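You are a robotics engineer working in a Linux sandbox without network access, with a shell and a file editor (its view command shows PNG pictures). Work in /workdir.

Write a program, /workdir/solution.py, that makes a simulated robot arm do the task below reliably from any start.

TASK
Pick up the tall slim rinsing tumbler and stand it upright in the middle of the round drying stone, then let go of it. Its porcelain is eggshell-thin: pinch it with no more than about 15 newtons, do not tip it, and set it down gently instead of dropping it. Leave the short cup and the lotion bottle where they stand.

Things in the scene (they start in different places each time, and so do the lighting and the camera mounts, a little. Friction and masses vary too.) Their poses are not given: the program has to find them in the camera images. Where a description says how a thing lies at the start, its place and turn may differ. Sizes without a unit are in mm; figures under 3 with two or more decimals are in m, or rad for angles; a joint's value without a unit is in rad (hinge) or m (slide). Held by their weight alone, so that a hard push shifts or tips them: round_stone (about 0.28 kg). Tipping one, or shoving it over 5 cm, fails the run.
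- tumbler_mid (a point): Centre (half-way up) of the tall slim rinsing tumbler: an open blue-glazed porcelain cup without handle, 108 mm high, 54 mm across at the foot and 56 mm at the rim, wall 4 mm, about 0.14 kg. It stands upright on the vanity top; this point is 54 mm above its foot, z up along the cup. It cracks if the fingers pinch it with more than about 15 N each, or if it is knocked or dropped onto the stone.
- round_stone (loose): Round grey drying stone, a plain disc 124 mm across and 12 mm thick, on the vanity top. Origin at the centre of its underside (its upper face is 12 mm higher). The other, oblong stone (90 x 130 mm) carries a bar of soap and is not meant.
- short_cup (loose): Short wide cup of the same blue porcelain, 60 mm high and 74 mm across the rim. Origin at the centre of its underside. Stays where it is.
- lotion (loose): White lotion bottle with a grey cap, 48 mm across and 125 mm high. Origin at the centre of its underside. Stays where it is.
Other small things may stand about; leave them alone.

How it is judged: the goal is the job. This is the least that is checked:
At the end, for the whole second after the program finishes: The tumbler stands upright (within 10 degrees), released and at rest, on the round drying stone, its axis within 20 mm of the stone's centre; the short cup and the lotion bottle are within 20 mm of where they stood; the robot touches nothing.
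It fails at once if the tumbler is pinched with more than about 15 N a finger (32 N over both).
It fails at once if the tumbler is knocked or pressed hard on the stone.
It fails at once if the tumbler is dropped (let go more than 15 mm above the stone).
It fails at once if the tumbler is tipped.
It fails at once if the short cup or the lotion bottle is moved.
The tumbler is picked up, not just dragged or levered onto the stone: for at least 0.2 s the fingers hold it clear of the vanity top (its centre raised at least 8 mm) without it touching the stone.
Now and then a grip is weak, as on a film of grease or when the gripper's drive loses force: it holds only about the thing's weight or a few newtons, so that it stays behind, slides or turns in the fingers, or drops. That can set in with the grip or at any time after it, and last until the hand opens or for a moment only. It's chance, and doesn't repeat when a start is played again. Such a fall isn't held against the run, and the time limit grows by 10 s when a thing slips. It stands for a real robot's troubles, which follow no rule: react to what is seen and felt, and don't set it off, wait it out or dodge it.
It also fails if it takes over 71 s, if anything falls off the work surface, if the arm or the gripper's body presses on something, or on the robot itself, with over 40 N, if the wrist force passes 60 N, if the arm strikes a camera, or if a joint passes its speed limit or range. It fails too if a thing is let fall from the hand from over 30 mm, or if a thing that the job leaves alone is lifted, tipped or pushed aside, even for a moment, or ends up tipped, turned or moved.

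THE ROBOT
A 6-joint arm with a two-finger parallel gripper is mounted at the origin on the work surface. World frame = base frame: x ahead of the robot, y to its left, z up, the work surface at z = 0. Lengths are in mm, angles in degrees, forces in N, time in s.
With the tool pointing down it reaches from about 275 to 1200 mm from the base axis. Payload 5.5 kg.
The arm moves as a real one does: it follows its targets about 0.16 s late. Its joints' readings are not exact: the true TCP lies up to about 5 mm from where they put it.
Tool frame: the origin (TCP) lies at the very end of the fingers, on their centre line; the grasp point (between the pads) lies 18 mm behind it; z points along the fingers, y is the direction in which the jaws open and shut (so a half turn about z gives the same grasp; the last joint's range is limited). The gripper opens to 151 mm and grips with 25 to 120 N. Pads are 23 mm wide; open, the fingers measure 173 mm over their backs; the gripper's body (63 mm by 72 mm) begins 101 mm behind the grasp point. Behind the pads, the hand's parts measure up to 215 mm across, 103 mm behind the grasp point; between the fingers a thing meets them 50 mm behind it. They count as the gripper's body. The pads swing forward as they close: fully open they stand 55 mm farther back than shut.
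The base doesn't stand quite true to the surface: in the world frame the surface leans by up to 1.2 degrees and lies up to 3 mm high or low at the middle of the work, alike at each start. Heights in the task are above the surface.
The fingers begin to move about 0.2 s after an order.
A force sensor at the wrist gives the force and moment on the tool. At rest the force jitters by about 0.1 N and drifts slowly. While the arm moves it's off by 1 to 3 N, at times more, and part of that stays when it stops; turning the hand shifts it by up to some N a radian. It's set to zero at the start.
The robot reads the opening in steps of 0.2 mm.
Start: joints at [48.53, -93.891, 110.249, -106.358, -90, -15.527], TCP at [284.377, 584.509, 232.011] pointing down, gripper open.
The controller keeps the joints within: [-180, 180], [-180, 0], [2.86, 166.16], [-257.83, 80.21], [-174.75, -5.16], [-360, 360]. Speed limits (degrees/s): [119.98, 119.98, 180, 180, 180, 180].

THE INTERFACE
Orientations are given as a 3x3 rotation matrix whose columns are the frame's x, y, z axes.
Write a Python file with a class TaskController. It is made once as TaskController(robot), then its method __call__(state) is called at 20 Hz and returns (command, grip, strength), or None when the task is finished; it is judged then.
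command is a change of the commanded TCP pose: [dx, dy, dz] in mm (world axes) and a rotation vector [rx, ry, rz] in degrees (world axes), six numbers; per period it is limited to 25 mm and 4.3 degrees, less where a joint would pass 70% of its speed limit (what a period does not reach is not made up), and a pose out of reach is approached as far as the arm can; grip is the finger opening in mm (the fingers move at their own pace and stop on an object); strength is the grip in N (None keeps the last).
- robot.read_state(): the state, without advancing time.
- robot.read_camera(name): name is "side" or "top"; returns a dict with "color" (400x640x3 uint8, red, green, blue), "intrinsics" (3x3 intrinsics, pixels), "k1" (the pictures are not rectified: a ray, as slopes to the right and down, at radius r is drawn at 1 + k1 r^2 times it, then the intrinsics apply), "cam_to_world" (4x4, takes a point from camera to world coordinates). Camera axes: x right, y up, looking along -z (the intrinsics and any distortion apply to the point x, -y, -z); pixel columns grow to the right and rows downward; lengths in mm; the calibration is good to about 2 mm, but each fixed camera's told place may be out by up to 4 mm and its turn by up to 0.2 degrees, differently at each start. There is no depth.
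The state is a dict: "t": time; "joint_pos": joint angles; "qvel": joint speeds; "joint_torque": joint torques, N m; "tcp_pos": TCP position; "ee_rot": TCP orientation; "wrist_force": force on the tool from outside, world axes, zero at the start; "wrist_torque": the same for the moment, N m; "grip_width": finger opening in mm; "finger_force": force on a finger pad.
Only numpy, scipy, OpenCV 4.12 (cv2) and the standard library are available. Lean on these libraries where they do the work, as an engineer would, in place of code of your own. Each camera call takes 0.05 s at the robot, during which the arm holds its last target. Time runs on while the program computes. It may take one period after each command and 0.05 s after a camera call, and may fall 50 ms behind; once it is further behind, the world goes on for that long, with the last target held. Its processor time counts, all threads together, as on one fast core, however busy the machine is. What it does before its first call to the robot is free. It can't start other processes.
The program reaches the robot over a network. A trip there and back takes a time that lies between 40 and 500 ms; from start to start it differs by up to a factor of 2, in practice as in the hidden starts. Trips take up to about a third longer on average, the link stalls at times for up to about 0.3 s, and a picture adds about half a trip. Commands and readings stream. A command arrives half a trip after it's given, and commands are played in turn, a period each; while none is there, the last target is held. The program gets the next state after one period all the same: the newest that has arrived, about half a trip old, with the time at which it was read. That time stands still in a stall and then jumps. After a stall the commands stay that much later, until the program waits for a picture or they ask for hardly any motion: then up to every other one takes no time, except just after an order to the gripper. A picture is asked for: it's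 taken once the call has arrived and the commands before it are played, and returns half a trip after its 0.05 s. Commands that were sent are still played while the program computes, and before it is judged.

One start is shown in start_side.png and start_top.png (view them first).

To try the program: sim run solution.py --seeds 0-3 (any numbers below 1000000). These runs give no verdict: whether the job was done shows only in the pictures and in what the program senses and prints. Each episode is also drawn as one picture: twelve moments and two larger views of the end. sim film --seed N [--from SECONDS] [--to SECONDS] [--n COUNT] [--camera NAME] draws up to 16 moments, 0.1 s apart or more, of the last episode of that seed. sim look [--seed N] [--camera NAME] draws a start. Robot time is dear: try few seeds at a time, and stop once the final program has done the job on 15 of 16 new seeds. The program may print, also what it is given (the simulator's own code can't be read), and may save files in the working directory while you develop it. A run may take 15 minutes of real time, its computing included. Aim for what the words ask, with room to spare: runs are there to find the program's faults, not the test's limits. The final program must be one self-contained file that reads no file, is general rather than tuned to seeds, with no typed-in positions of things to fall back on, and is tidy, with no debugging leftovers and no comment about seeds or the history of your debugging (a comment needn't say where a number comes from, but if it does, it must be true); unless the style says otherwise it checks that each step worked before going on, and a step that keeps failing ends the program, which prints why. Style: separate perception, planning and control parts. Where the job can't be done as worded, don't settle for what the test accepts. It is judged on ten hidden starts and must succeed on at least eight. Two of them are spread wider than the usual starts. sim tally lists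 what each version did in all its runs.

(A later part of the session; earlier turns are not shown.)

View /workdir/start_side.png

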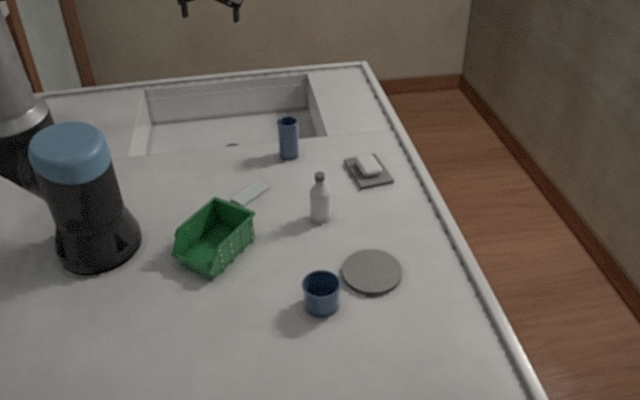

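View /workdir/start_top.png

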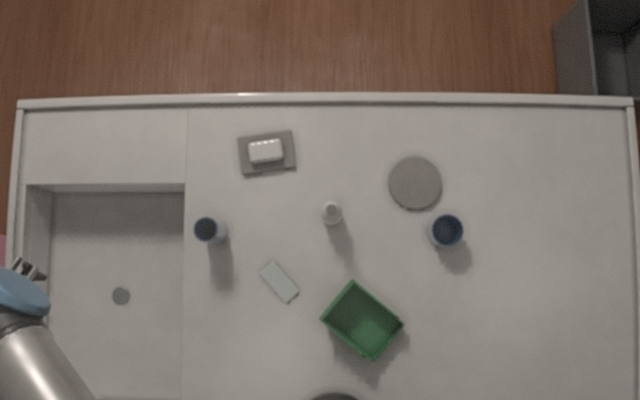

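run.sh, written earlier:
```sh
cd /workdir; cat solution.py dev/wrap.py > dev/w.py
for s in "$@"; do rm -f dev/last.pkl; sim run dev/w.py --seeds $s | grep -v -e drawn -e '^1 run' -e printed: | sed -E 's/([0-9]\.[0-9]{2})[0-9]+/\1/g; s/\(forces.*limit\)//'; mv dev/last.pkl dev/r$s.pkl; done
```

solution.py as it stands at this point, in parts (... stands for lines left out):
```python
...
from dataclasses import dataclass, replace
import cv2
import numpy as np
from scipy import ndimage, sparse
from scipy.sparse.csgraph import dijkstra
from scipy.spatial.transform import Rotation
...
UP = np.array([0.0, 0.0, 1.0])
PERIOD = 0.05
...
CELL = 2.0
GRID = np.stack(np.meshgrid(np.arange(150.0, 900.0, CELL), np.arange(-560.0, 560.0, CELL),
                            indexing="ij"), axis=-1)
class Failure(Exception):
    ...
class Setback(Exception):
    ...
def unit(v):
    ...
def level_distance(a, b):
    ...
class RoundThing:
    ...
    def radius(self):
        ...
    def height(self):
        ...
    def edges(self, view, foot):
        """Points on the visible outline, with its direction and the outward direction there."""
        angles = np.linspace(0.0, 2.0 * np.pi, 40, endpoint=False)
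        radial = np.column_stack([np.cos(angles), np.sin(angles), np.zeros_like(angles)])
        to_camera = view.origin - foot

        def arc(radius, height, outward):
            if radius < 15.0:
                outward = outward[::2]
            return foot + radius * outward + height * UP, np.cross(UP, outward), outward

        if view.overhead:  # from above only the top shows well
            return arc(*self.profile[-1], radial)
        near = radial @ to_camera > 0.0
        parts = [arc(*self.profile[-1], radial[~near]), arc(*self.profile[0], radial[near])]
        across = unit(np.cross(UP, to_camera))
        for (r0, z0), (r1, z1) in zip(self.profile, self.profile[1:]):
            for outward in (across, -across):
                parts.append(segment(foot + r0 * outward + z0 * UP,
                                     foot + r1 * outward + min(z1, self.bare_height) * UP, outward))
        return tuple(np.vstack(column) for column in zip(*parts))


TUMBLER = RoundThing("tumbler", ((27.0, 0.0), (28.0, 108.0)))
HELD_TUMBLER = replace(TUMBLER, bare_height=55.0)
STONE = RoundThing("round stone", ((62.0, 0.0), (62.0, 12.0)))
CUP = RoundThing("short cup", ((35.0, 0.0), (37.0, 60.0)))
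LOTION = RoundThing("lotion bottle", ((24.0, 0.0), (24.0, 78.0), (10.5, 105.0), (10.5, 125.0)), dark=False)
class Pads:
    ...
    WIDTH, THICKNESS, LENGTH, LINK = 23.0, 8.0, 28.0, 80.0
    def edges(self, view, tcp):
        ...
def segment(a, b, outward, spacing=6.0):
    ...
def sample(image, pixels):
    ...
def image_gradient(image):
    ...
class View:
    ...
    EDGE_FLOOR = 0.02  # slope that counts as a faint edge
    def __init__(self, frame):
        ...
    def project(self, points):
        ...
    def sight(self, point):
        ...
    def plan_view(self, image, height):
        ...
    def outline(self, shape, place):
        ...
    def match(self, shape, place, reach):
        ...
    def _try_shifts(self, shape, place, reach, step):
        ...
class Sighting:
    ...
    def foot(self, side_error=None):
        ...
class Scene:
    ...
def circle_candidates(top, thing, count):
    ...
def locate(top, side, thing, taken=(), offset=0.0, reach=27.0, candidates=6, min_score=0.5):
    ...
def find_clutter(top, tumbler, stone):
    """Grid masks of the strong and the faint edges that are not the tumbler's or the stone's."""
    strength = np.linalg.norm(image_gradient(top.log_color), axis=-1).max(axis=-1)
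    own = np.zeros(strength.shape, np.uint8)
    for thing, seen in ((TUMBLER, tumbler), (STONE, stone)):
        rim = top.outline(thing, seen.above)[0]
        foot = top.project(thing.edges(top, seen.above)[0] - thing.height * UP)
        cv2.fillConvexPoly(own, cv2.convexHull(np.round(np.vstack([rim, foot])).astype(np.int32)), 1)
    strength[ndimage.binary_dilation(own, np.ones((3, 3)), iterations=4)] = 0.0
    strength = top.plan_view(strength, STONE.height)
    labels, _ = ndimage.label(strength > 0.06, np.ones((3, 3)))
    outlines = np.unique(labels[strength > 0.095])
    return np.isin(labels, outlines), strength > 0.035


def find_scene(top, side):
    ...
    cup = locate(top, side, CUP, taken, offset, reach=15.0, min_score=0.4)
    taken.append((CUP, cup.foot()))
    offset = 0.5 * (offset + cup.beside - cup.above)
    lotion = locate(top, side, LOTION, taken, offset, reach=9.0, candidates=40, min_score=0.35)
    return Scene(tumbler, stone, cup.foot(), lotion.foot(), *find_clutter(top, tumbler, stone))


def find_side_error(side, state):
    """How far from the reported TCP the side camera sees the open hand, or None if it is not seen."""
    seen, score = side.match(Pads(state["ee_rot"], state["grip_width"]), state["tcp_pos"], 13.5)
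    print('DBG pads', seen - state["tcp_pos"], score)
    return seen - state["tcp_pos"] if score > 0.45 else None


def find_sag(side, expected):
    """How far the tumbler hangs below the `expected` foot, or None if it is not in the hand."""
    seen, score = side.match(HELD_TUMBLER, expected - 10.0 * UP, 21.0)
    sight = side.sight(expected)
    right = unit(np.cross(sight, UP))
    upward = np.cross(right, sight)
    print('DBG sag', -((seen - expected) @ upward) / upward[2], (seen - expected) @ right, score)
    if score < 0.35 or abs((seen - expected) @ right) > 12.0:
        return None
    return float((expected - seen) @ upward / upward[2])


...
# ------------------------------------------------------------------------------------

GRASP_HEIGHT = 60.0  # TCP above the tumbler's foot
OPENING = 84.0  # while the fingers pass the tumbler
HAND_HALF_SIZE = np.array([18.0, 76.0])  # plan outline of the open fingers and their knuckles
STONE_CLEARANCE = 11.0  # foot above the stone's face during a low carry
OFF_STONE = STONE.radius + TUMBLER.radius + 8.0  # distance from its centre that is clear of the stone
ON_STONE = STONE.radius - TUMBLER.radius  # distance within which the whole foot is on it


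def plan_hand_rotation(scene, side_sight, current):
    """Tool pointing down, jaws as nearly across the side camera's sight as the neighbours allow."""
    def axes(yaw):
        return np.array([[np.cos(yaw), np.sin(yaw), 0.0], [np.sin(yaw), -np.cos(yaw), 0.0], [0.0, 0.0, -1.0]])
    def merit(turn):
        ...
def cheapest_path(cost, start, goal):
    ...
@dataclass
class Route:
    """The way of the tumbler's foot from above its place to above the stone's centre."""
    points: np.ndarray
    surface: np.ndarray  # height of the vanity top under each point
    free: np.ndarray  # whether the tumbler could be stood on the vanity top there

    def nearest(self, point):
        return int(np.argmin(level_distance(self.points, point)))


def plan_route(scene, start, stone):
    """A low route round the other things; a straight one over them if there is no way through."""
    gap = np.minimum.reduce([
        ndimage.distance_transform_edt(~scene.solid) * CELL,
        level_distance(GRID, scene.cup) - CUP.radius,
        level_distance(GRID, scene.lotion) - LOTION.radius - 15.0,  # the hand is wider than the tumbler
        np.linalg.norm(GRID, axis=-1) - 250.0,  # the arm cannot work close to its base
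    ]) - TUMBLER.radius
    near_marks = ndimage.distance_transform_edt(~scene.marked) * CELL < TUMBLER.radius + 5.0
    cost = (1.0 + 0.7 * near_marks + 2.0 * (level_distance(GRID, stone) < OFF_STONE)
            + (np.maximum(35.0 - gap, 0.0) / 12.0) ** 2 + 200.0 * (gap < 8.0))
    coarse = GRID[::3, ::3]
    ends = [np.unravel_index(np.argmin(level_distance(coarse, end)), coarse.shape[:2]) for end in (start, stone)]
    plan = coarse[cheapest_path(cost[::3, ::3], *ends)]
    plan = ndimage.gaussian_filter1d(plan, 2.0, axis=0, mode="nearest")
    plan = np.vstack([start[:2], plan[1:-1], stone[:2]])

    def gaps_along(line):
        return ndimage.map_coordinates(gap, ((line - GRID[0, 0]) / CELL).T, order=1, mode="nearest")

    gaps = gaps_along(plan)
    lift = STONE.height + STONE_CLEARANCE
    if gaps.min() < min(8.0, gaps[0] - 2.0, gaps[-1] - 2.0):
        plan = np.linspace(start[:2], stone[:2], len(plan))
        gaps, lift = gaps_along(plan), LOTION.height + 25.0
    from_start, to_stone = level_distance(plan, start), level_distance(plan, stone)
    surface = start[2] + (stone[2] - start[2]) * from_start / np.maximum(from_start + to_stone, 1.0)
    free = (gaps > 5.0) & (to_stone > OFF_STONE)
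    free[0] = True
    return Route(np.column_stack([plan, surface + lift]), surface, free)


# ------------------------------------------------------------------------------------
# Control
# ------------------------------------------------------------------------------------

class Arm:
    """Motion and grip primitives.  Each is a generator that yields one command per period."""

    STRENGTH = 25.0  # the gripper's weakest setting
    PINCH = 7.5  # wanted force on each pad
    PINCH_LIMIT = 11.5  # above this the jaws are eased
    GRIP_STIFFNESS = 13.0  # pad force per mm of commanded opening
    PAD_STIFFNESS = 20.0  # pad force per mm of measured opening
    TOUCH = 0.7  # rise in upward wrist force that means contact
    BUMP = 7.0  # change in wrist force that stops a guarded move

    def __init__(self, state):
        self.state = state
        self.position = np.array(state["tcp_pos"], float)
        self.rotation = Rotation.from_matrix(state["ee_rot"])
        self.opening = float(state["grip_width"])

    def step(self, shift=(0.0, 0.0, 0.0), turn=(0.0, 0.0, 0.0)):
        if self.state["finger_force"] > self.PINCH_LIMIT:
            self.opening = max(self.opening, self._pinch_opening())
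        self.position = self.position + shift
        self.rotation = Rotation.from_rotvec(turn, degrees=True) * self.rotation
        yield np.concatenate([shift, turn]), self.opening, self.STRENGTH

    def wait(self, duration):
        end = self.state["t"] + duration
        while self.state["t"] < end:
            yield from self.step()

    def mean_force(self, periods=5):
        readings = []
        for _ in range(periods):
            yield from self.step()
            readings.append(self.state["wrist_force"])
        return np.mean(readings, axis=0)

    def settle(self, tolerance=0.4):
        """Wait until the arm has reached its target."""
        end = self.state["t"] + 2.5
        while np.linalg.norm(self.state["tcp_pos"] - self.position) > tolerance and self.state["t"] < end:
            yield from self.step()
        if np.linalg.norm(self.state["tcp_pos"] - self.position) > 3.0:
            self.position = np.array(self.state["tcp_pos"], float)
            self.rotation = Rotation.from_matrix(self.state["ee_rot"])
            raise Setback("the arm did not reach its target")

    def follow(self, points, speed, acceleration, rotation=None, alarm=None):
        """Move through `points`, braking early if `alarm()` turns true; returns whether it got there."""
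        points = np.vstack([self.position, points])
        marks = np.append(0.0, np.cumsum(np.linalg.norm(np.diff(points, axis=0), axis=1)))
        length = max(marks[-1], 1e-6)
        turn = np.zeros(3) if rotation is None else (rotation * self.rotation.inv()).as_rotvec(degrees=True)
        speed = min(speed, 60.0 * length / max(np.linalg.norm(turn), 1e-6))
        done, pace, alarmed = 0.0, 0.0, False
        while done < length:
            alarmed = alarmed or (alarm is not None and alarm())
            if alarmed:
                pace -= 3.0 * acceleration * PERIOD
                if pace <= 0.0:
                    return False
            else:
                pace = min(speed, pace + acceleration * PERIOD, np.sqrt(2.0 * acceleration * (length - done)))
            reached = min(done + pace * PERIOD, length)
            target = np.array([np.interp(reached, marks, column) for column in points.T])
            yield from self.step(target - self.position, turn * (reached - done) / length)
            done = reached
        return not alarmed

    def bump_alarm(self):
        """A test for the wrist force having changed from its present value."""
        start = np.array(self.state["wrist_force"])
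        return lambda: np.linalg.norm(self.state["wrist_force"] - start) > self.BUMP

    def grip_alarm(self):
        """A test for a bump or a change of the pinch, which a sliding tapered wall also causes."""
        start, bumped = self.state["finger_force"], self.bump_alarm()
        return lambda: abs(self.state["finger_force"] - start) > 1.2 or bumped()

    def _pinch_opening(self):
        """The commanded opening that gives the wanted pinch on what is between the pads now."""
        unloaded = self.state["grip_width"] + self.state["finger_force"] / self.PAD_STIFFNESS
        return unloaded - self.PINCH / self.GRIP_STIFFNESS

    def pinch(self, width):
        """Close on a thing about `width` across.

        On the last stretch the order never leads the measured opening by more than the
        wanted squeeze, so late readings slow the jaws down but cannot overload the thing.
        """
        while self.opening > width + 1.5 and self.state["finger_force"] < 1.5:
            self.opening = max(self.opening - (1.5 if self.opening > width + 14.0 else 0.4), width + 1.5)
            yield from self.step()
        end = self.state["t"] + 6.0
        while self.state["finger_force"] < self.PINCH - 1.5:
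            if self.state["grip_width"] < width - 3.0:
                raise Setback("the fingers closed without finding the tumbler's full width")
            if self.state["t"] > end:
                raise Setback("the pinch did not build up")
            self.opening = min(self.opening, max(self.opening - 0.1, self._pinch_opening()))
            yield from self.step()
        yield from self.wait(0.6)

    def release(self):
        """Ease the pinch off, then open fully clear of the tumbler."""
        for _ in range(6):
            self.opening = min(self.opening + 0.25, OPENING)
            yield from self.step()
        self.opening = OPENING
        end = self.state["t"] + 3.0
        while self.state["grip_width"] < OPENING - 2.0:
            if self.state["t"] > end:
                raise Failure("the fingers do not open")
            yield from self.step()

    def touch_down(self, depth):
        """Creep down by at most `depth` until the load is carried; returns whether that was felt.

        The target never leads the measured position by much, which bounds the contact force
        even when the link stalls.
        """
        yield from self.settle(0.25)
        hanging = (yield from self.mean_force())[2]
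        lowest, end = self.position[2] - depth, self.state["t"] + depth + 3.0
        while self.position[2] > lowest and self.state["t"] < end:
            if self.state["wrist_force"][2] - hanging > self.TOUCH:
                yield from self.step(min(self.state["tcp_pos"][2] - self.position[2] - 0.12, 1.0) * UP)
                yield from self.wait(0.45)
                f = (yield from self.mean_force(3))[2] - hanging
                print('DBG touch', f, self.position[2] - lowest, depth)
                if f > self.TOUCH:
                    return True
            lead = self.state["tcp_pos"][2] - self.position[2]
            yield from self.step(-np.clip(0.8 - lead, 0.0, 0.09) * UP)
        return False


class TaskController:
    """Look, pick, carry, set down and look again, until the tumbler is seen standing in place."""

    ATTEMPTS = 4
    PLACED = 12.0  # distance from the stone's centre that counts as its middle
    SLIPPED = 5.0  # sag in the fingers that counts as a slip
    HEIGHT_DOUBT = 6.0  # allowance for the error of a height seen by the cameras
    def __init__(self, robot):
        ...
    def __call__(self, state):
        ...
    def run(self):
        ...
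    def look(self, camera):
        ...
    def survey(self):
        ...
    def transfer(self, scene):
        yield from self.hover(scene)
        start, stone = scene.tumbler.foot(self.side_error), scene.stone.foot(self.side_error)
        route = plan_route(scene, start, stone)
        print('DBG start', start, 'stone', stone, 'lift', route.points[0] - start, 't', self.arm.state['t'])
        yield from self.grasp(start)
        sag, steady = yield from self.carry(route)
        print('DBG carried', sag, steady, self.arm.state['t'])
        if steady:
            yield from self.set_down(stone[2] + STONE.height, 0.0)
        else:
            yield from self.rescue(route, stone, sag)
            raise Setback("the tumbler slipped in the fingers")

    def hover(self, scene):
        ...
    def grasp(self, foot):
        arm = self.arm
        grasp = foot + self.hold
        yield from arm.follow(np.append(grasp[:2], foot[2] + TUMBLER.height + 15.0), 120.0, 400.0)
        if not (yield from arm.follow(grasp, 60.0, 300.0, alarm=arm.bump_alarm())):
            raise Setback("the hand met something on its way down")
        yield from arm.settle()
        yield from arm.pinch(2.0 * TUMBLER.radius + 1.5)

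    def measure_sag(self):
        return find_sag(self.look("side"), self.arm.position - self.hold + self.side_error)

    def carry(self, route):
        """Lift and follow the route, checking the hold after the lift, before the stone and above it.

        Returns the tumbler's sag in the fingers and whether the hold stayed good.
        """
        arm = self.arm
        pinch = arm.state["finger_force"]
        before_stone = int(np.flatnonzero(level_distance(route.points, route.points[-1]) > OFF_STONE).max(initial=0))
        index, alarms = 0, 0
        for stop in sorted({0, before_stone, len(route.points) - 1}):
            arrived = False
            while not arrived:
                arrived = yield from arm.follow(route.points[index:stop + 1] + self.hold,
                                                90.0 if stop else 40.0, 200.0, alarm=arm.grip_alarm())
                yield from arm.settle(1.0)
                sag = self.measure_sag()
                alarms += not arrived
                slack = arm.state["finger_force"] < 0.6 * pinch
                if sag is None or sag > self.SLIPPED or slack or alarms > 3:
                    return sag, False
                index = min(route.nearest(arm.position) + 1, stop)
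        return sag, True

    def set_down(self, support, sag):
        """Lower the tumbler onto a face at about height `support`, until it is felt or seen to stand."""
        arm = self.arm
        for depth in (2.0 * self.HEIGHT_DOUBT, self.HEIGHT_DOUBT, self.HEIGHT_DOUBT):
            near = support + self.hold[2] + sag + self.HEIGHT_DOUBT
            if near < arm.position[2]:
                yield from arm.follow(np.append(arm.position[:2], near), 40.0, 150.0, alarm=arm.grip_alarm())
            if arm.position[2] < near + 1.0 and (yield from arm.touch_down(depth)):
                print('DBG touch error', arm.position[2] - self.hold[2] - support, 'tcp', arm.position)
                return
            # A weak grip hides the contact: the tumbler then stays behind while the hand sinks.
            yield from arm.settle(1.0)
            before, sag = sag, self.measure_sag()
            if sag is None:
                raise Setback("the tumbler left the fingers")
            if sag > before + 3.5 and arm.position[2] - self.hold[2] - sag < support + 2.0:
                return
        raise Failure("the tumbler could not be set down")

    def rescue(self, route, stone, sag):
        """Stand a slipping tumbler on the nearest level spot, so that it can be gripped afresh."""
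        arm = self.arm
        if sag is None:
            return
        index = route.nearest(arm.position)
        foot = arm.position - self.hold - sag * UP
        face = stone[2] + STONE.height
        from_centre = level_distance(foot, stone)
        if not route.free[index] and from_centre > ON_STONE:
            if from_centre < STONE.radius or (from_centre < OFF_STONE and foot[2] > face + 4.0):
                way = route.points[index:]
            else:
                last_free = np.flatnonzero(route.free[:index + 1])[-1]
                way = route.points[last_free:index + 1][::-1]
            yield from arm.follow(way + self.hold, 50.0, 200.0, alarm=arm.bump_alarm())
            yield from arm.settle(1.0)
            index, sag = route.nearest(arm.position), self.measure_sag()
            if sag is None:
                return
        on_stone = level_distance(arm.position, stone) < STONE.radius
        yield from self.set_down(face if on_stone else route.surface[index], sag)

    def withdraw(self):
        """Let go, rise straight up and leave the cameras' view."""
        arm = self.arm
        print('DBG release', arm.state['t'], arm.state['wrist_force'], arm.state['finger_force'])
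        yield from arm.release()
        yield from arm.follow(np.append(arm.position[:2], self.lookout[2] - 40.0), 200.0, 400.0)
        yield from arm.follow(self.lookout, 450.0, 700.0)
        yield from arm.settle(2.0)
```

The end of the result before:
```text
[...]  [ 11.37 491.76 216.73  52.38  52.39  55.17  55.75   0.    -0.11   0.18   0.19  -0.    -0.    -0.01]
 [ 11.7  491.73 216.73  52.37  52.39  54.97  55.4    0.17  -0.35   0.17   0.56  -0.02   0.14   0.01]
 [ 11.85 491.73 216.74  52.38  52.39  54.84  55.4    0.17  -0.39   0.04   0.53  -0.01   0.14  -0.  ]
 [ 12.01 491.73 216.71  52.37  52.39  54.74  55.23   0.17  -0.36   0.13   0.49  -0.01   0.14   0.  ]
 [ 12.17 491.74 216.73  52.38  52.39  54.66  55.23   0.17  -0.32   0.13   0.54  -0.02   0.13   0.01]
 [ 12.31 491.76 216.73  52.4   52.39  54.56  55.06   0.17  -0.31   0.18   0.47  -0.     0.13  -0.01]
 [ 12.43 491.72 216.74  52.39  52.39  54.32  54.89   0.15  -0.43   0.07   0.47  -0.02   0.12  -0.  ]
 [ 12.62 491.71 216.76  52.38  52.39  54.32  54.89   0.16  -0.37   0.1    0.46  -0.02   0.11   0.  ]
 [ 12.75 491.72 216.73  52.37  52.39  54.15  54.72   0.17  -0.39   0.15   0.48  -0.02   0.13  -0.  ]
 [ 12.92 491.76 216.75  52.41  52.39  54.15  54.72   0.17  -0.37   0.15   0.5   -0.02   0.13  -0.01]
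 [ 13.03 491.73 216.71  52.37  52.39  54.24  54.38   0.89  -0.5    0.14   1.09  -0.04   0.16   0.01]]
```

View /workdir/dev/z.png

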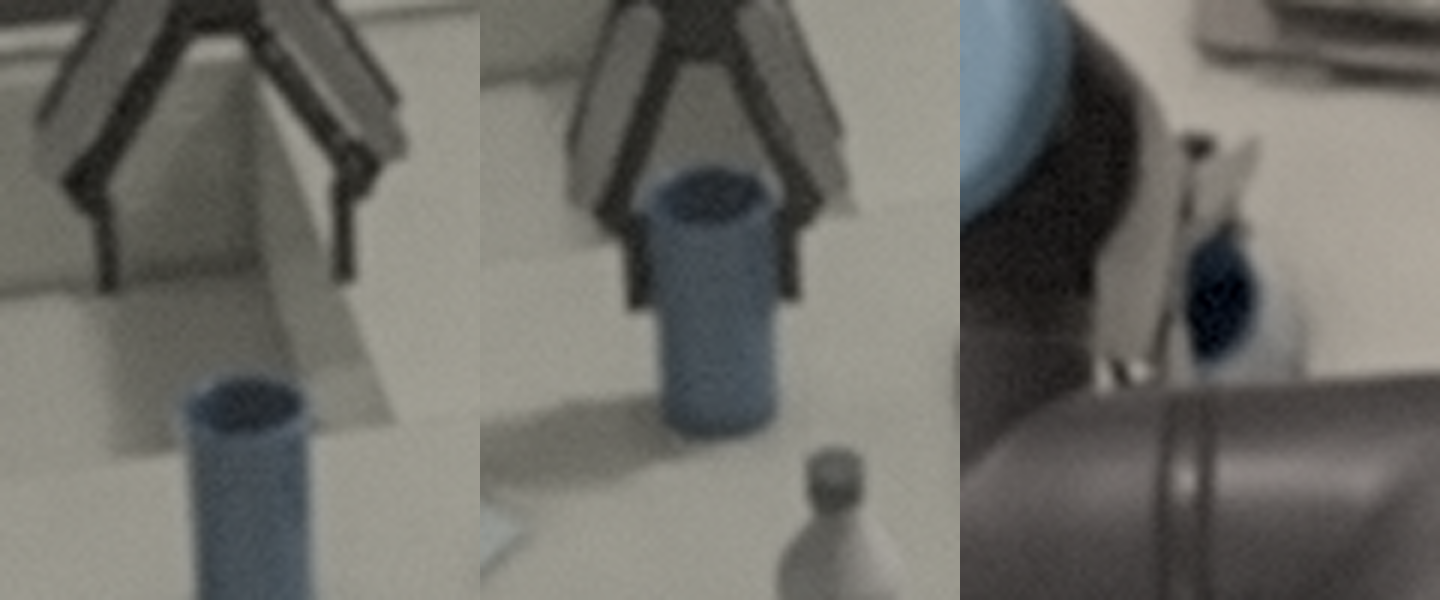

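```bash
cd /workdir; python3 - <<'E'
import pickle;from solution import *
import solution as S
for s in(2,4,5,8,14):
    L,P=pickle.load(open(f'dev/r{s}.pkl','rb'));i=np.argmax(L[:,9]>.05);j=np.argmax(L[:,9]>2);k=j+25
    print(s,'first',L[i,8],'both',L[j,8]+L[j,9]/20,'hold',L[k,7:10],'t',L[j,0])
def run(tag):
  rows=[]
  for s in range(16):
    d=pickle.load(open(f'dev/s{s}.pkl','rb'));sc=find_scene(View(d['top']),View(d['side']))
    r=[p[2]-.007*p[0]-.008*p[1] for p in(sc.tumbler.foot(),sc.stone.foot(),sc.cup,sc.lotion)]
    rows.append([r[1]-r[0],r[2]-r[0],r[3]-r[0],*sc.stone.foot()[:2],*sc.tumbler.foot()[:2]])
  rows=np.array(rows);print(tag,rows[:,:3].mean(0),rows[:,:3].std(0));return rows
print(run('log'))
oi=View.__init__
def ini(s,f):
    oi(s,f);g=cv2.GaussianBlur(f['color'].astype(np.float32)@np.float32([.6,.3,.1]),(0,0),.8)
    s.gradient=image_gradient(g)/cv2.GaussianBlur(g+12,(0,0),8)[...,None]
View.__init__=ini
print(run('lin'))
E
```

```text
2 first 57.285000000000004 both 56.05257807702455 hold [55.4  55.58  8.74] t 11.0333
4 first 56.43 both 55.025858859244565 hold [54.44 54.72  8.16] t 12.0833
5 first 56.259 both 56.04129489873466 hold [55.38 55.58  8.15] t 11.1167
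8 first 59.508 both 56.5504573965515 hold [55.89 56.09  8.19] t 10.2
14 first 56.601000000000006 both 55.00417449527997 hold [54.36 54.55  8.93] t 12.5333
log [ 1.66  0.07 -1.37] [3.09 1.55 3.66]
[[   3.91    0.77    1.25  632.77   69.65  515.    284.28]
 [   1.22   -0.88    1.63  575.69  -55.12  506.37 -210.96]
 [   5.83    2.74   -6.88  664.54  213.09  553.87  -20.15]
 [   4.79   -2.02   -1.92  530.61  -91.58  457.12 -235.68]
 [   0.4    -1.35    2.35  585.82 -105.9   493.32  109.63]
 [   7.22    2.83    0.25  636.84  134.85  317.32  302.99]
 [   3.43    0.69    1.02  570.25 -144.14  486.79  101.28]
 [   1.83    2.25    0.5   517.56 -229.59  487.03  215.8 ]
 [  -1.89   -0.27  -13.11  564.96 -213.69  481.1    17.02]
 [   2.74   -0.61   -0.98  553.39  104.71  481.85  230.05]
 [   1.16   -1.55   -1.    611.29  -84.84  416.38  193.05]
 [  -2.18    0.84   -2.11  577.89 -286.22  459.19  -64.71]
 [  -1.6    -0.33   -1.42  550.13  223.02  421.87  314.09]
 [   4.83    1.2     0.31  550.63   51.29  380.22  273.98]
 [  -2.85   -1.86   -1.23  562.33   89.75  360.13 -300.14]
 [  -2.2    -1.34   -0.6   599.75 -121.32  546.86  -13.47]]
lin [ 0.93 -0.   -0.37] [2.8  1.36 3.03]
[[   3.56    0.91    0.7   632.77   69.35  514.82  284.19]
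 [   1.47    0.51    1.84  575.69  -55.12  506.1  -210.69]
 [   4.27    1.3    -7.29  664.61  213.16  553.75  -19.52]
 [   4.53   -1.76   -1.86  530.47  -91.91  457.27 -235.04]
 [  -0.39   -1.67    2.18  585.82 -105.9   493.28  109.25]
 [   5.45    2.31   -0.95  636.9   134.89  317.17  301.11]
 [   2.18    0.68    0.79  570.33 -143.62  486.76  101.24]
 [   1.57    2.37    0.43  517.56 -229.59  486.88  215.43]
 [  -3.17   -0.37    8.15  565.15 -213.78  480.93   16.41]
 [   1.9    -1.44   -1.82  553.39  104.71  481.8   229.89]
 [   0.34   -1.64   -1.47  611.34  -84.86  416.38  192.98]
 [  -2.96    0.29   -2.35  577.93 -286.3   459.17  -64.99]
 [  -1.76    0.85   -1.37  550.13  223.02  422.17  314.08]
 [   3.11    0.31   -0.59  550.67   51.31  380.11  273.69]
 [  -2.56   -1.34   -1.14  562.01   89.69  360.28 -299.84]
 [  -2.6    -1.31   -1.22  599.75 -121.32  546.83  -13.46]]
```

```bash
cd /workdir; python3 - <<'E'
s=open('solution.py').read()
def rep(a,b):
    global s
    assert s.count(a)==1,a
    s=s.replace(a,b)
def between(a,b,new):
    global s
    i=s.index(a);j=s.index(b,i);s=s[:i]+new+s[j:]
rep('''def find_side_error(''','''def surface_slope(scene):
    """Rise of the vanity top per mm along x and y: a weighted fit that leans towards level."""
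    tumbler, stone = scene.tumbler.foot(), scene.stone.foot()
    if level_distance(tumbler, stone) < STONE.radius:
        tumbler = tumbler - STONE.height * UP
    feet = np.array([tumbler, scene.cup, stone]) - tumbler
    doubt = np.array([[1.2], [1.2], [3.0]])  # shadows blur the thin stone's outline
    rows = np.vstack([np.column_stack([feet[:, :2], np.ones(3)]) / doubt, np.eye(2, 3) / np.radians(0.6)])
    return np.linalg.lstsq(rows, np.append(feet[:, 2:] / doubt, [0.0, 0.0]), rcond=None)[0][:2]


def find_side_error(''')
rep('''    from_start, to_stone = level_distance(plan, start), level_distance(plan, stone)
    surface = start[2] + (stone[2] - start[2]) * from_start / np.maximum(from_start + to_stone, 1.0)
    free = (gaps > 5.0) & (to_stone > OFF_STONE)
''','''    base = start[2] - STONE.height * (level_distance(start, stone) < STONE.radius)
    surface = base + (plan - start[:2]) @ surface_slope(scene)
    free = (gaps > 5.0) & (level_distance(plan, stone) > OFF_STONE)
''')
rep('''ON_STONE = STONE.radius - TUMBLER.radius  # distance within which the whole foot is on it''','''ON_STONE = STONE.radius - 15.0  # distance within which the tumbler stands safely on it''')
rep('''    def nearest(self, point):''','''    @property
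    def stone_face(self):
        return self.surface[-1] + STONE.height

    def nearest(self, point):''')
rep('''            self.position = np.array(self.state["tcp_pos"], float)
            self.rotation = Rotation.from_matrix(self.state["ee_rot"])
            raise Setback("the arm did not reach its target")''','''            raise Failure("the arm did not reach its target")''')
between('''        while self.opening > width + 1.5''','''        yield from self.wait(0.6)''','''        near = width + 3.0
        while self.opening > near and self.state["finger_force"] < 1.5:
            self.opening = max(self.opening - (1.5 if self.opening > width + 16.0 else 0.4), near)
            yield from self.step()
        narrowest, moved_at = np.inf, self.state["t"]
        while self.state["finger_force"] < self.PINCH - 1.5:
            if self.state["grip_width"] < narrowest:
                narrowest, moved_at = self.state["grip_width"], self.state["t"]
            if narrowest < width - 4.0:
                raise Setback("the fingers closed without finding the tumbler's full width")
            if self.state["t"] > moved_at + 2.0:
                raise Setback("the pinch did not build up")
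            self.opening = min(self.opening, max(self.opening - 0.1, self._pinch_opening()))
            yield from self.step()
''')
rep("yield from arm.pinch(2.0 * TUMBLER.radius + 1.5)","yield from arm.pinch(2.0 * TUMBLER.radius - 0.5)")
rep('''    def step(self,''','''    @property
    def holding(self):
        return self.state["finger_force"] > 0.3

    def step(self,''')
rep("SLIPPED = 5.0","SLIPPED = 6.0")
rep('''yield from self.set_down(stone[2] + STONE.height, 0.0)''','''yield from self.set_down(route.stone_face, sag)''')
rep("self.rescue(route, stone, sag)","self.rescue(route, sag)")
between("    def measure_sag(","    def withdraw(",'''    def measure_sag(self):
        return find_sag(self.look("side"), self.arm.position - self.hold + self.side_error)

    def carry(self, route):
        """Lift and follow the route, checking the hold after the lift, before the stone and above it.

        Returns the tumbler's sag in the fingers and whether the hold stayed good.
        """
        arm = self.arm
        pinch = arm.state["finger_force"]
        before_stone = int(np.flatnonzero(level_distance(route.points, route.points[-1]) > OFF_STONE).max(initial=0))
        index, alarms = 0, 0
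        for stop in sorted({0, before_stone, len(route.points) - 1}):
            arrived = False
            while not arrived:
                arrived = yield from arm.follow(route.points[index:stop + 1] + self.hold,
                                                90.0 if stop else 40.0, 200.0, alarm=arm.grip_alarm())
                yield from arm.settle(1.0)
                alarms += not arrived
                sag = self.measure_sag()
                print('DBG arrived', arrived, arm.state['t'], pinch, arm.state['finger_force'], arm.state['wrist_force'])
                if sag is None:  # hidden from the camera: after an alarm, assume that it slid all the way
                    sag = STONE.height + STONE_CLEARANCE if alarms else 0.0
                if sag > self.SLIPPED or arm.state["finger_force"] < 0.6 * pinch or alarms > 3:
                    return sag, False
                index = min(route.nearest(arm.position) + 1, stop)
        return sag, True

    def set_down(self, support, sag):
        """Lower the tumbler onto a face at about height `support`, until it is felt or seen to stand."""
        arm = self.arm
        depth = 2.0 * self.HEIGHT_DOUBT
        while arm.holding:
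            if arm.position[2] < support + self.hold[2] - 2.0 * self.HEIGHT_DOUBT:
                raise Failure("the tumbler did not come to stand where the surface was seen")
            near = support + self.hold[2] + max(sag, 0.0) + self.HEIGHT_DOUBT
            lowered = near > arm.position[2] or (yield from arm.follow(
                np.append(arm.position[:2], near), 40.0, 150.0, alarm=arm.grip_alarm()))
            if lowered and (yield from arm.touch_down(depth)):
                print('DBG touch error', arm.position[2] - self.hold[2] - support, 'tcp', arm.position)
                return
            yield from arm.settle(1.0)
            seen = self.measure_sag()
            if seen is not None:
                # A weak grip hides the contact, but the tumbler is seen to stay while the hand sinks.
                if seen < sag - self.SLIPPED and arm.position[2] - self.hold[2] - seen < support + self.HEIGHT_DOUBT:
                    return
                sag = max(sag, seen)
            depth = self.HEIGHT_DOUBT

    def rescue(self, route, sag):
        """Stand a slipping tumbler on the nearest level spot, so that it can be gripped afresh."""
        arm = self.arm
        index = route.nearest(arm.position)
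        foot = arm.position - self.hold - sag * UP
        from_centre = level_distance(foot, route.points[-1])
        above_stone = foot[2] > route.stone_face + 4.0
        on_vanity = foot[2] < route.surface[index] + 5.0
        level_here = route.free[index] or on_vanity or (from_centre < ON_STONE and not above_stone)
        if arm.holding and not level_here:
            if from_centre < (OFF_STONE if above_stone else STONE.radius):
                way = route.points[index:]
            else:
                way = route.points[np.flatnonzero(route.free[:index + 1])[-1]:index + 1][::-1]
            yield from arm.follow(way + self.hold, 50.0, 200.0, alarm=arm.bump_alarm())
            yield from arm.settle(1.0)
            index, sag = route.nearest(arm.position), max(sag, self.measure_sag() or sag)
        over_stone = level_distance(arm.position, route.points[-1]) < STONE.radius
        yield from self.set_down(route.stone_face if over_stone else route.surface[index], sag)

''')
rep("or None if it is not in the hand","or None if it is not seen near there")
open('solution.py','w').write(s)
E
bash dev/run.sh 7 9 10 11 12 13 15 6 | grep -v -e 'DBG pads' -e 'arrived True' -e carried
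```

```text
seed 7: ran (37.58 s, 1.03 s of it while the program computed)
  peaks : {'wrist_N': 7.66, 'joint_speed': 0.51}
    DBG start [491.78 216.74  -7.61] stone [ 524.1  -231.04   -7.8 ] lift [ 0.  0. 23.] t 3.3
    DBG sag 0.63 0.45 0.75
    DBG sag -1.68 2.27 0.65
    DBG sag 0.80 1.09 0.57
    DBG touch 2.30 3.23 12.0
    DBG touch error -1.96 tcp [ 524.1  -231.04   61.12]
    DBG release 30.19 [0.07 0.28 1.14] 9.69
    Done: the tumbler stands 7.5 mm from the stone's centre.
    peak pad 9.9
seed 9: ran (31.72 s, 1.02 s of it while the program computed)
  peaks : {'wrist_N': 7.11, 'joint_speed': 0.41}
    DBG start [483.6  231.32  -8.5 ] stone [556.36 105.2   -6.02] lift [ 0.  0. 23.] t 3.15
    DBG sag 0.92 -0.39 0.76
    DBG sag 0.41 -0.44 0.78
    DBG sag 2.83 1.06 0.63
    DBG touch 2.14 3.67 12.0
    DBG touch error 0.50 tcp [556.36 105.2   63.14]
    DBG release 24.82 [0.04 0.19 0.29] 8.67
    Done: the tumbler stands 6.8 mm from the stone's centre.
    peak pad 8.8
seed 10: ran (33.4 s, 0.97 s of it while the program computed)
  peaks : {'wrist_N': 4.94, 'joint_speed': 0.44}
    DBG start [418.48 194.67  -6.06] stone [615.33 -85.66  -4.64] lift [ 0.  0. 23.] t 3.00
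    DBG sag 0.72 -0.78 0.76
    DBG sag 0.97 -0.00 0.63
    DBG sag 4.24 3.51 0.59
    DBG touch 2.00 2.95 12.0
    DBG touch error 1.19 tcp [615.33 -85.66  65.26]
    DBG release 26.09 [ 0.33 -0.09  0.22] 7.92
    Done: the tumbler stands 4.7 mm from the stone's centre.
    peak pad 8.0
seed 11: ran (32.23 s, 0.94 s of it while the program computed)
  peaks : {'wrist_N': 6.97, 'joint_speed': 0.52}
    DBG start [461.37 -65.12  -9.54] stone [ 581.12 -287.95  -11.81] lift [ 0.  0. 23.] t 3.61
    DBG sag 1.06 -0.45 0.75
    DBG sag 0.09 0.06 0.68
    DBG sag 3.66 4.67 0.48
    DBG touch 2.38 4.01 12.0
    DBG touch error 1.68 tcp [ 581.12 -287.95   61.86]
    DBG release 24.65 [ 0.33 -0.03  1.25] 8.40
    Done: the tumbler stands 3.9 mm from the stone's centre.
    peak pad 8.5
seed 12: ran (28.85 s, 0.97 s of it while the program computed)
  peaks : {'wrist_N': 6.65, 'joint_speed': 0.39}
    DBG start [427.66 315.47  -7.91] stone [557.46 223.7   -9.19] lift [ 0.  0. 23.] t 2.90
    DBG sag 1.31 -0.76 0.81
    DBG sag 1.70 -0.38 0.85
    DBG sag 1.23 -1.28 0.65
    DBG touch 3.71 5.79 12.0
    DBG touch error 1.02 tcp [557.46 223.7   64.3 ]
    DBG release 22.4 [-0.98  0.17  2.1 ] 7.67
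    Done: the tumbler stands 7.7 mm from the stone's centre.
    peak pad 7.7
seed 13: ran (33.81 s, 0.94 s of it while the program computed)
  peaks : {'wrist_N': 7.09, 'joint_speed': 0.42}
    DBG start [383.13 275.67 -12.35] stone [554.39  51.36  -7.64] lift [ 0.  0. 23.] t 2.92
    DBG sag -0.10 -0.11 0.74
    DBG sag 0.35 1.74 0.74
    DBG sag 3.47 1.72 0.68
    DBG touch 2.26 1.89 12.0
    DBG touch error -0.62 tcp [554.39  51.36  58.99]
    DBG release 26.79 [0.36 0.17 0.7 ] 8.56
    Done: the tumbler stands 4.4 mm from the stone's centre.
    peak pad 8.6
seed 15: ran (31.5 s, 1.07 s of it while the program computed)
  peaks : {'wrist_N': 5.41, 'joint_speed': 0.44}
    DBG start [549.13 -13.65 -10.54] stone [ 602.98 -121.98  -12.88] lift [ 0.  0. 23.] t 3.56
    DBG sag 1.73 -0.14 0.61
    DBG sag 4.93 -2.51 0.61
    DBG sag 3.68 -2.76 0.66
    DBG touch 2.65 2.10 12.0
    DBG touch error -0.20 tcp [ 602.98 -121.98   61.12]
    DBG release 24.48 [0.04 0.15 1.15] 8.76
    Done: the tumbler stands 4.4 mm from the stone's centre.
    peak pad 8.9
seed 6: ran (31.68 s, 0.9 s of it while the program computed)
  peaks : {'wrist_N': 4.66, 'joint_speed': 0.46}
    DBG start [488.57 101.76  -9.3 ] stone [ 572.76 -144.92   -6.55] lift [ 0.  0. 23.] t 3.33
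    DBG sag -0.06 -0.05 0.75
    DBG sag -0.65 0.61 0.69
    DBG sag 0.24 2.05 0.64
    DBG touch 1.63 3.95 12.0
    DBG touch error -1.79 tcp [ 572.76 -144.92   61.47]
    DBG release 24.56 [ 0.18 -0.07  0.66] 7.36
    Done: the tumbler stands 2.4 mm from the stone's centre.
    peak pad 7.4
```

```bash
cd /workdir; cat > dev/h.py <<'E'
import sys,pickle;sys.path.insert(0,'.')
from solution import *
import io,contextlib
rows=[]
for s in(7,9,10,11,12,13,15,6,5,8,14,2,4):
    L,P=pickle.load(open(f'dev/r{s}.pkl','rb'))
    with contextlib.redirect_stdout(io.StringIO()): e=find_side_error(View(P[2][1]),P[2][2])
    a=find_scene(View(P[0][1]),View(P[1][1]));b=find_scene(View(P[-2][1]),View(P[-1][1]))
    o=[];out=[]
    for n,f,st in P[3:6]:
        v=View(f);ex=st['tcp_pos']-60*UP+e
        seen,sc=v.match(HELD_TUMBLER,ex-10*UP,21.)
        with contextlib.redirect_stdout(io.StringIO()): out.append(find_sag(v,ex))
        px,_=v.outline(HELD_TUMBLER,seen);c=v.project(ex+50*UP).astype(int)-[25,45]
        im=cv2.resize(f['color'][c[1]:c[1]+90,c[0]:c[0]+50,::-1],None,fx=4,fy=4,interpolation=cv2.INTER_CUBIC)
        for q in px: cv2.circle(im,tuple(np.round((q-c+.5)*4-.5).astype(int)),1,(0,255,255),-1)
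        o.append(im)
    print(s,np.array(out,float),'miss',b.tumbler.foot()-b.stone.foot(),'stone moved',b.stone.foot()-a.stone.foot(),'%.2f %.2f'%(b.stone.score,b.tumbler.score))
    rows.append(np.hstack(o))
cv2.imwrite('dev/z.png',np.vstack([np.hstack(rows[i:i+3]) for i in(0,3,6)]))
E
python3 dev/h.py
```

View /workdir/dev/z.png

```text
7 [ 0.64 -1.69  0.8 ] miss [ 4.82 -5.71 15.56] stone moved [ 0.68  1.24 -1.46] 0.78 0.80
9 [0.92 0.43 2.83] miss [5.16 4.43 4.98] stone moved [-0.31  0.6   0.16] 0.81 0.79
10 [0.73 0.96 4.25] miss [ 3.8  -2.7  11.42] stone moved [-0.2   0.76 -0.85] 0.82 0.82
11 [1.08 0.06 3.62] miss [ 2.17 -3.22 16.13] stone moved [-0.33 -0.27  0.24] 0.85 0.70
12 [0.96 1.38 1.24] miss [ 6.33  4.33 10.56] stone moved [-1.56 -3.72  2.59] 0.79 0.77
13 [ 0.25 -0.01  3.47] miss [3.66 2.5  4.38] stone moved [-0.03  1.55 -1.23] 0.82 0.77
15 [1.74 4.94 3.69] miss [ 1.89 -3.93 17.12] stone moved [ 0.04 -0.71  0.76] 0.80 0.73
6 [-0.07 -1.05  0.17] miss [ 0.93 -2.16 12.16] stone moved [-0.14 -0.03 -0.07] 0.71 0.80
5 [-0.58 -3.02  0.01] miss [ 5.99 -0.9   5.65] stone moved [-0.51  1.4  -0.6 ] 0.83 0.84
8 [2.95 0.82 1.37] miss [ 0.92 -4.69 18.95] stone moved [-1.06 -0.43  0.67] 0.73 0.78
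14 [0.6  2.66 0.72] miss [-1.1   3.84 12.53] stone moved [ 1.2  -1.05  0.27] 0.68 0.81
2 [ 1.26 -1.13  1.02] miss [2.71 2.15 5.26] stone moved [-0.02  1.48  0.02] 0.83 0.91
4 [ 0.66 -0.08  2.81] miss [ 4.   -2.69 14.1 ] stone moved [-0.48 -0.01 -0.09] 0.75 0.82
```

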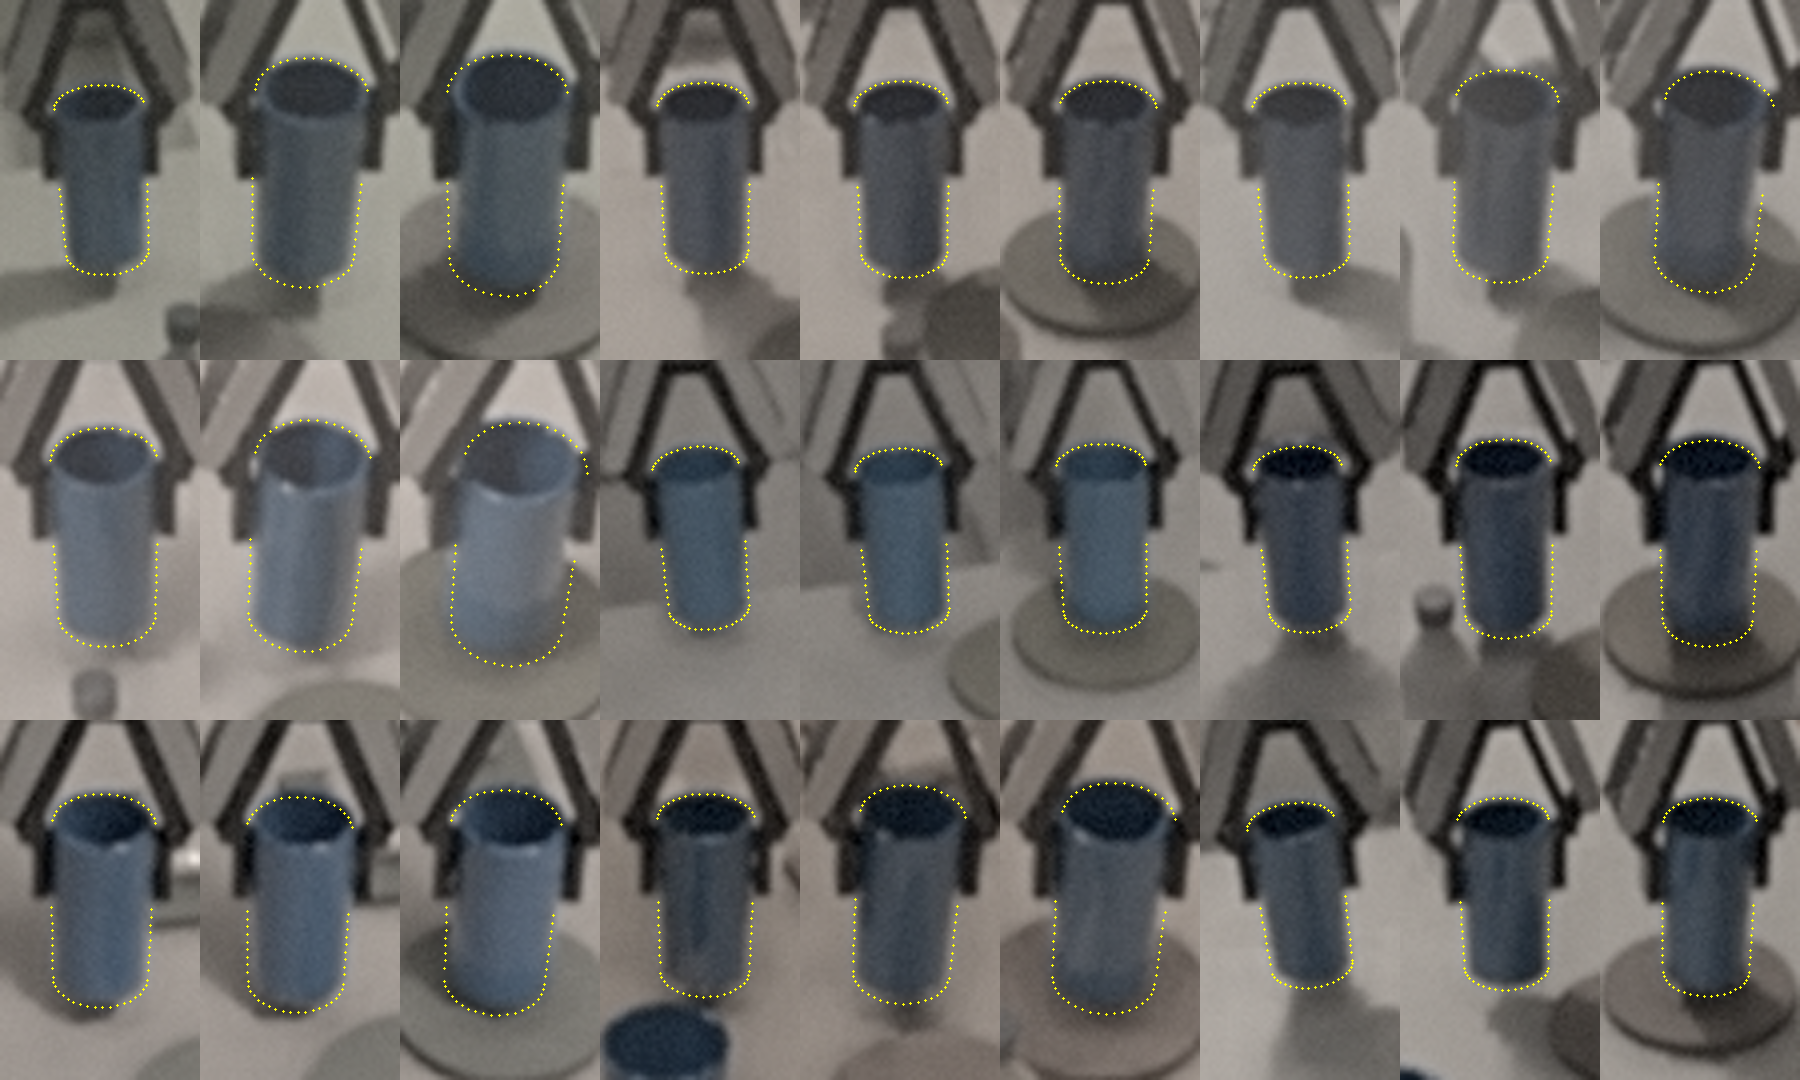

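```bash
cd /workdir; python3 - <<'E'
s=open('solution.py').read()
s=s.replace("        if view.overhead:  # from above only the top shows well","        if view.overhead and self.height > self.radius:  # steep glazed walls hardly show from above")
s=s.replace('''        rim = top.outline(thing, seen.above)[0]
        foot = top.project(thing.edges(top, seen.above)[0] - thing.height * UP)
        cv2.fillConvexPoly(own, cv2.convexHull(np.round(np.vstack([rim, foot])).astype(np.int32)), 1)
''','''        points = thing.edges(top, seen.above)[0]
        on_surface = np.column_stack([points[:, :2], np.full(len(points), seen.above[2])])
        pixels = np.round(top.project(np.vstack([points, on_surface]))).astype(np.int32)
        cv2.fillConvexPoly(own, cv2.convexHull(pixels), 1)
''')
open('solution.py','w').write(s)
E
python3 dev/h.py | cut -d']' -f2-; python3 - <<'E'
import pickle;from solution import *
o=[]
for s in(7,9,12,13,5,8,2,11):
    L,P=pickle.load(open(f'dev/r{s}.pkl','rb'));b=find_scene(View(P[-2][1]),View(P[-1][1]));r=[]
    for f,a in((P[-2][1],'above'),(P[-1][1],'beside')):
        v=View(f);c=v.project(getattr(b.stone,a)+30*UP).astype(int)-[40,40]
        im=cv2.resize(f['color'][c[1]:c[1]+80,c[0]:c[0]+80,::-1],None,fx=5,fy=5,interpolation=cv2.INTER_CUBIC)
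        for t,g in((STONE,b.stone),(TUMBLER,b.tumbler)):
            for q in v.outline(t,getattr(g,a))[0]: cv2.circle(im,tuple(np.round((q-c+.5)*5-.5).astype(int)),1,(0,255,255),-1)
        r.append(im)
    o.append(np.hstack(r))
cv2.imwrite('dev/z.png',np.vstack([np.hstack(o[i:i+2]) for i in(0,2,4,6)]))
E
ls -t pics | head -3
```

View /workdir/dev/z.png

```text
 miss [ 4.42 -4.98 14.72] stone moved [ 0.84  1.21 -1.52] 0.78 0.80
 miss [4.82 4.1  5.31] stone moved [-0.45  0.6   0.06] 0.80 0.79
 miss [ 3.38 -2.78 11.13] stone moved [-0.31  0.25  0.11] 0.82 0.82
 miss [ 2.04 -2.33 14.77] stone moved [-0.31  0.02  0.17] 0.85 0.70
 miss [ 5.69  2.92 11.33] stone moved [-1.08 -2.69  2.07] 0.79 0.77
 miss [3.19 2.18 4.63] stone moved [ 0.09  1.22 -0.89] 0.82 0.77
 miss [ 1.39 -3.49 16.21] stone moved [ 0.04 -0.71  0.76] 0.81 0.73
 miss [ 0.32 -1.93 12.21] stone moved [-0.   -0.3   0.03] 0.71 0.80
 miss [ 5.33 -1.58  6.05] stone moved [-0.6   1.69 -0.91] 0.84 0.84
 miss [ 1.17 -3.72 17.55] stone moved [-1.7  -0.38  1.19] 0.74 0.78
 miss [-1.71  3.47 12.68] stone moved [ 1.08 -1.09  0.04] 0.69 0.81
 miss [1.8  1.72 5.41] stone moved [-0.19  0.82  0.21] 0.83 0.91
 miss [ 3.27 -2.46 13.93] stone moved [-0.3  -0.02 -0.37] 0.75 0.82
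film_36_6.png
film_35_15.png
film_34_13.png
```

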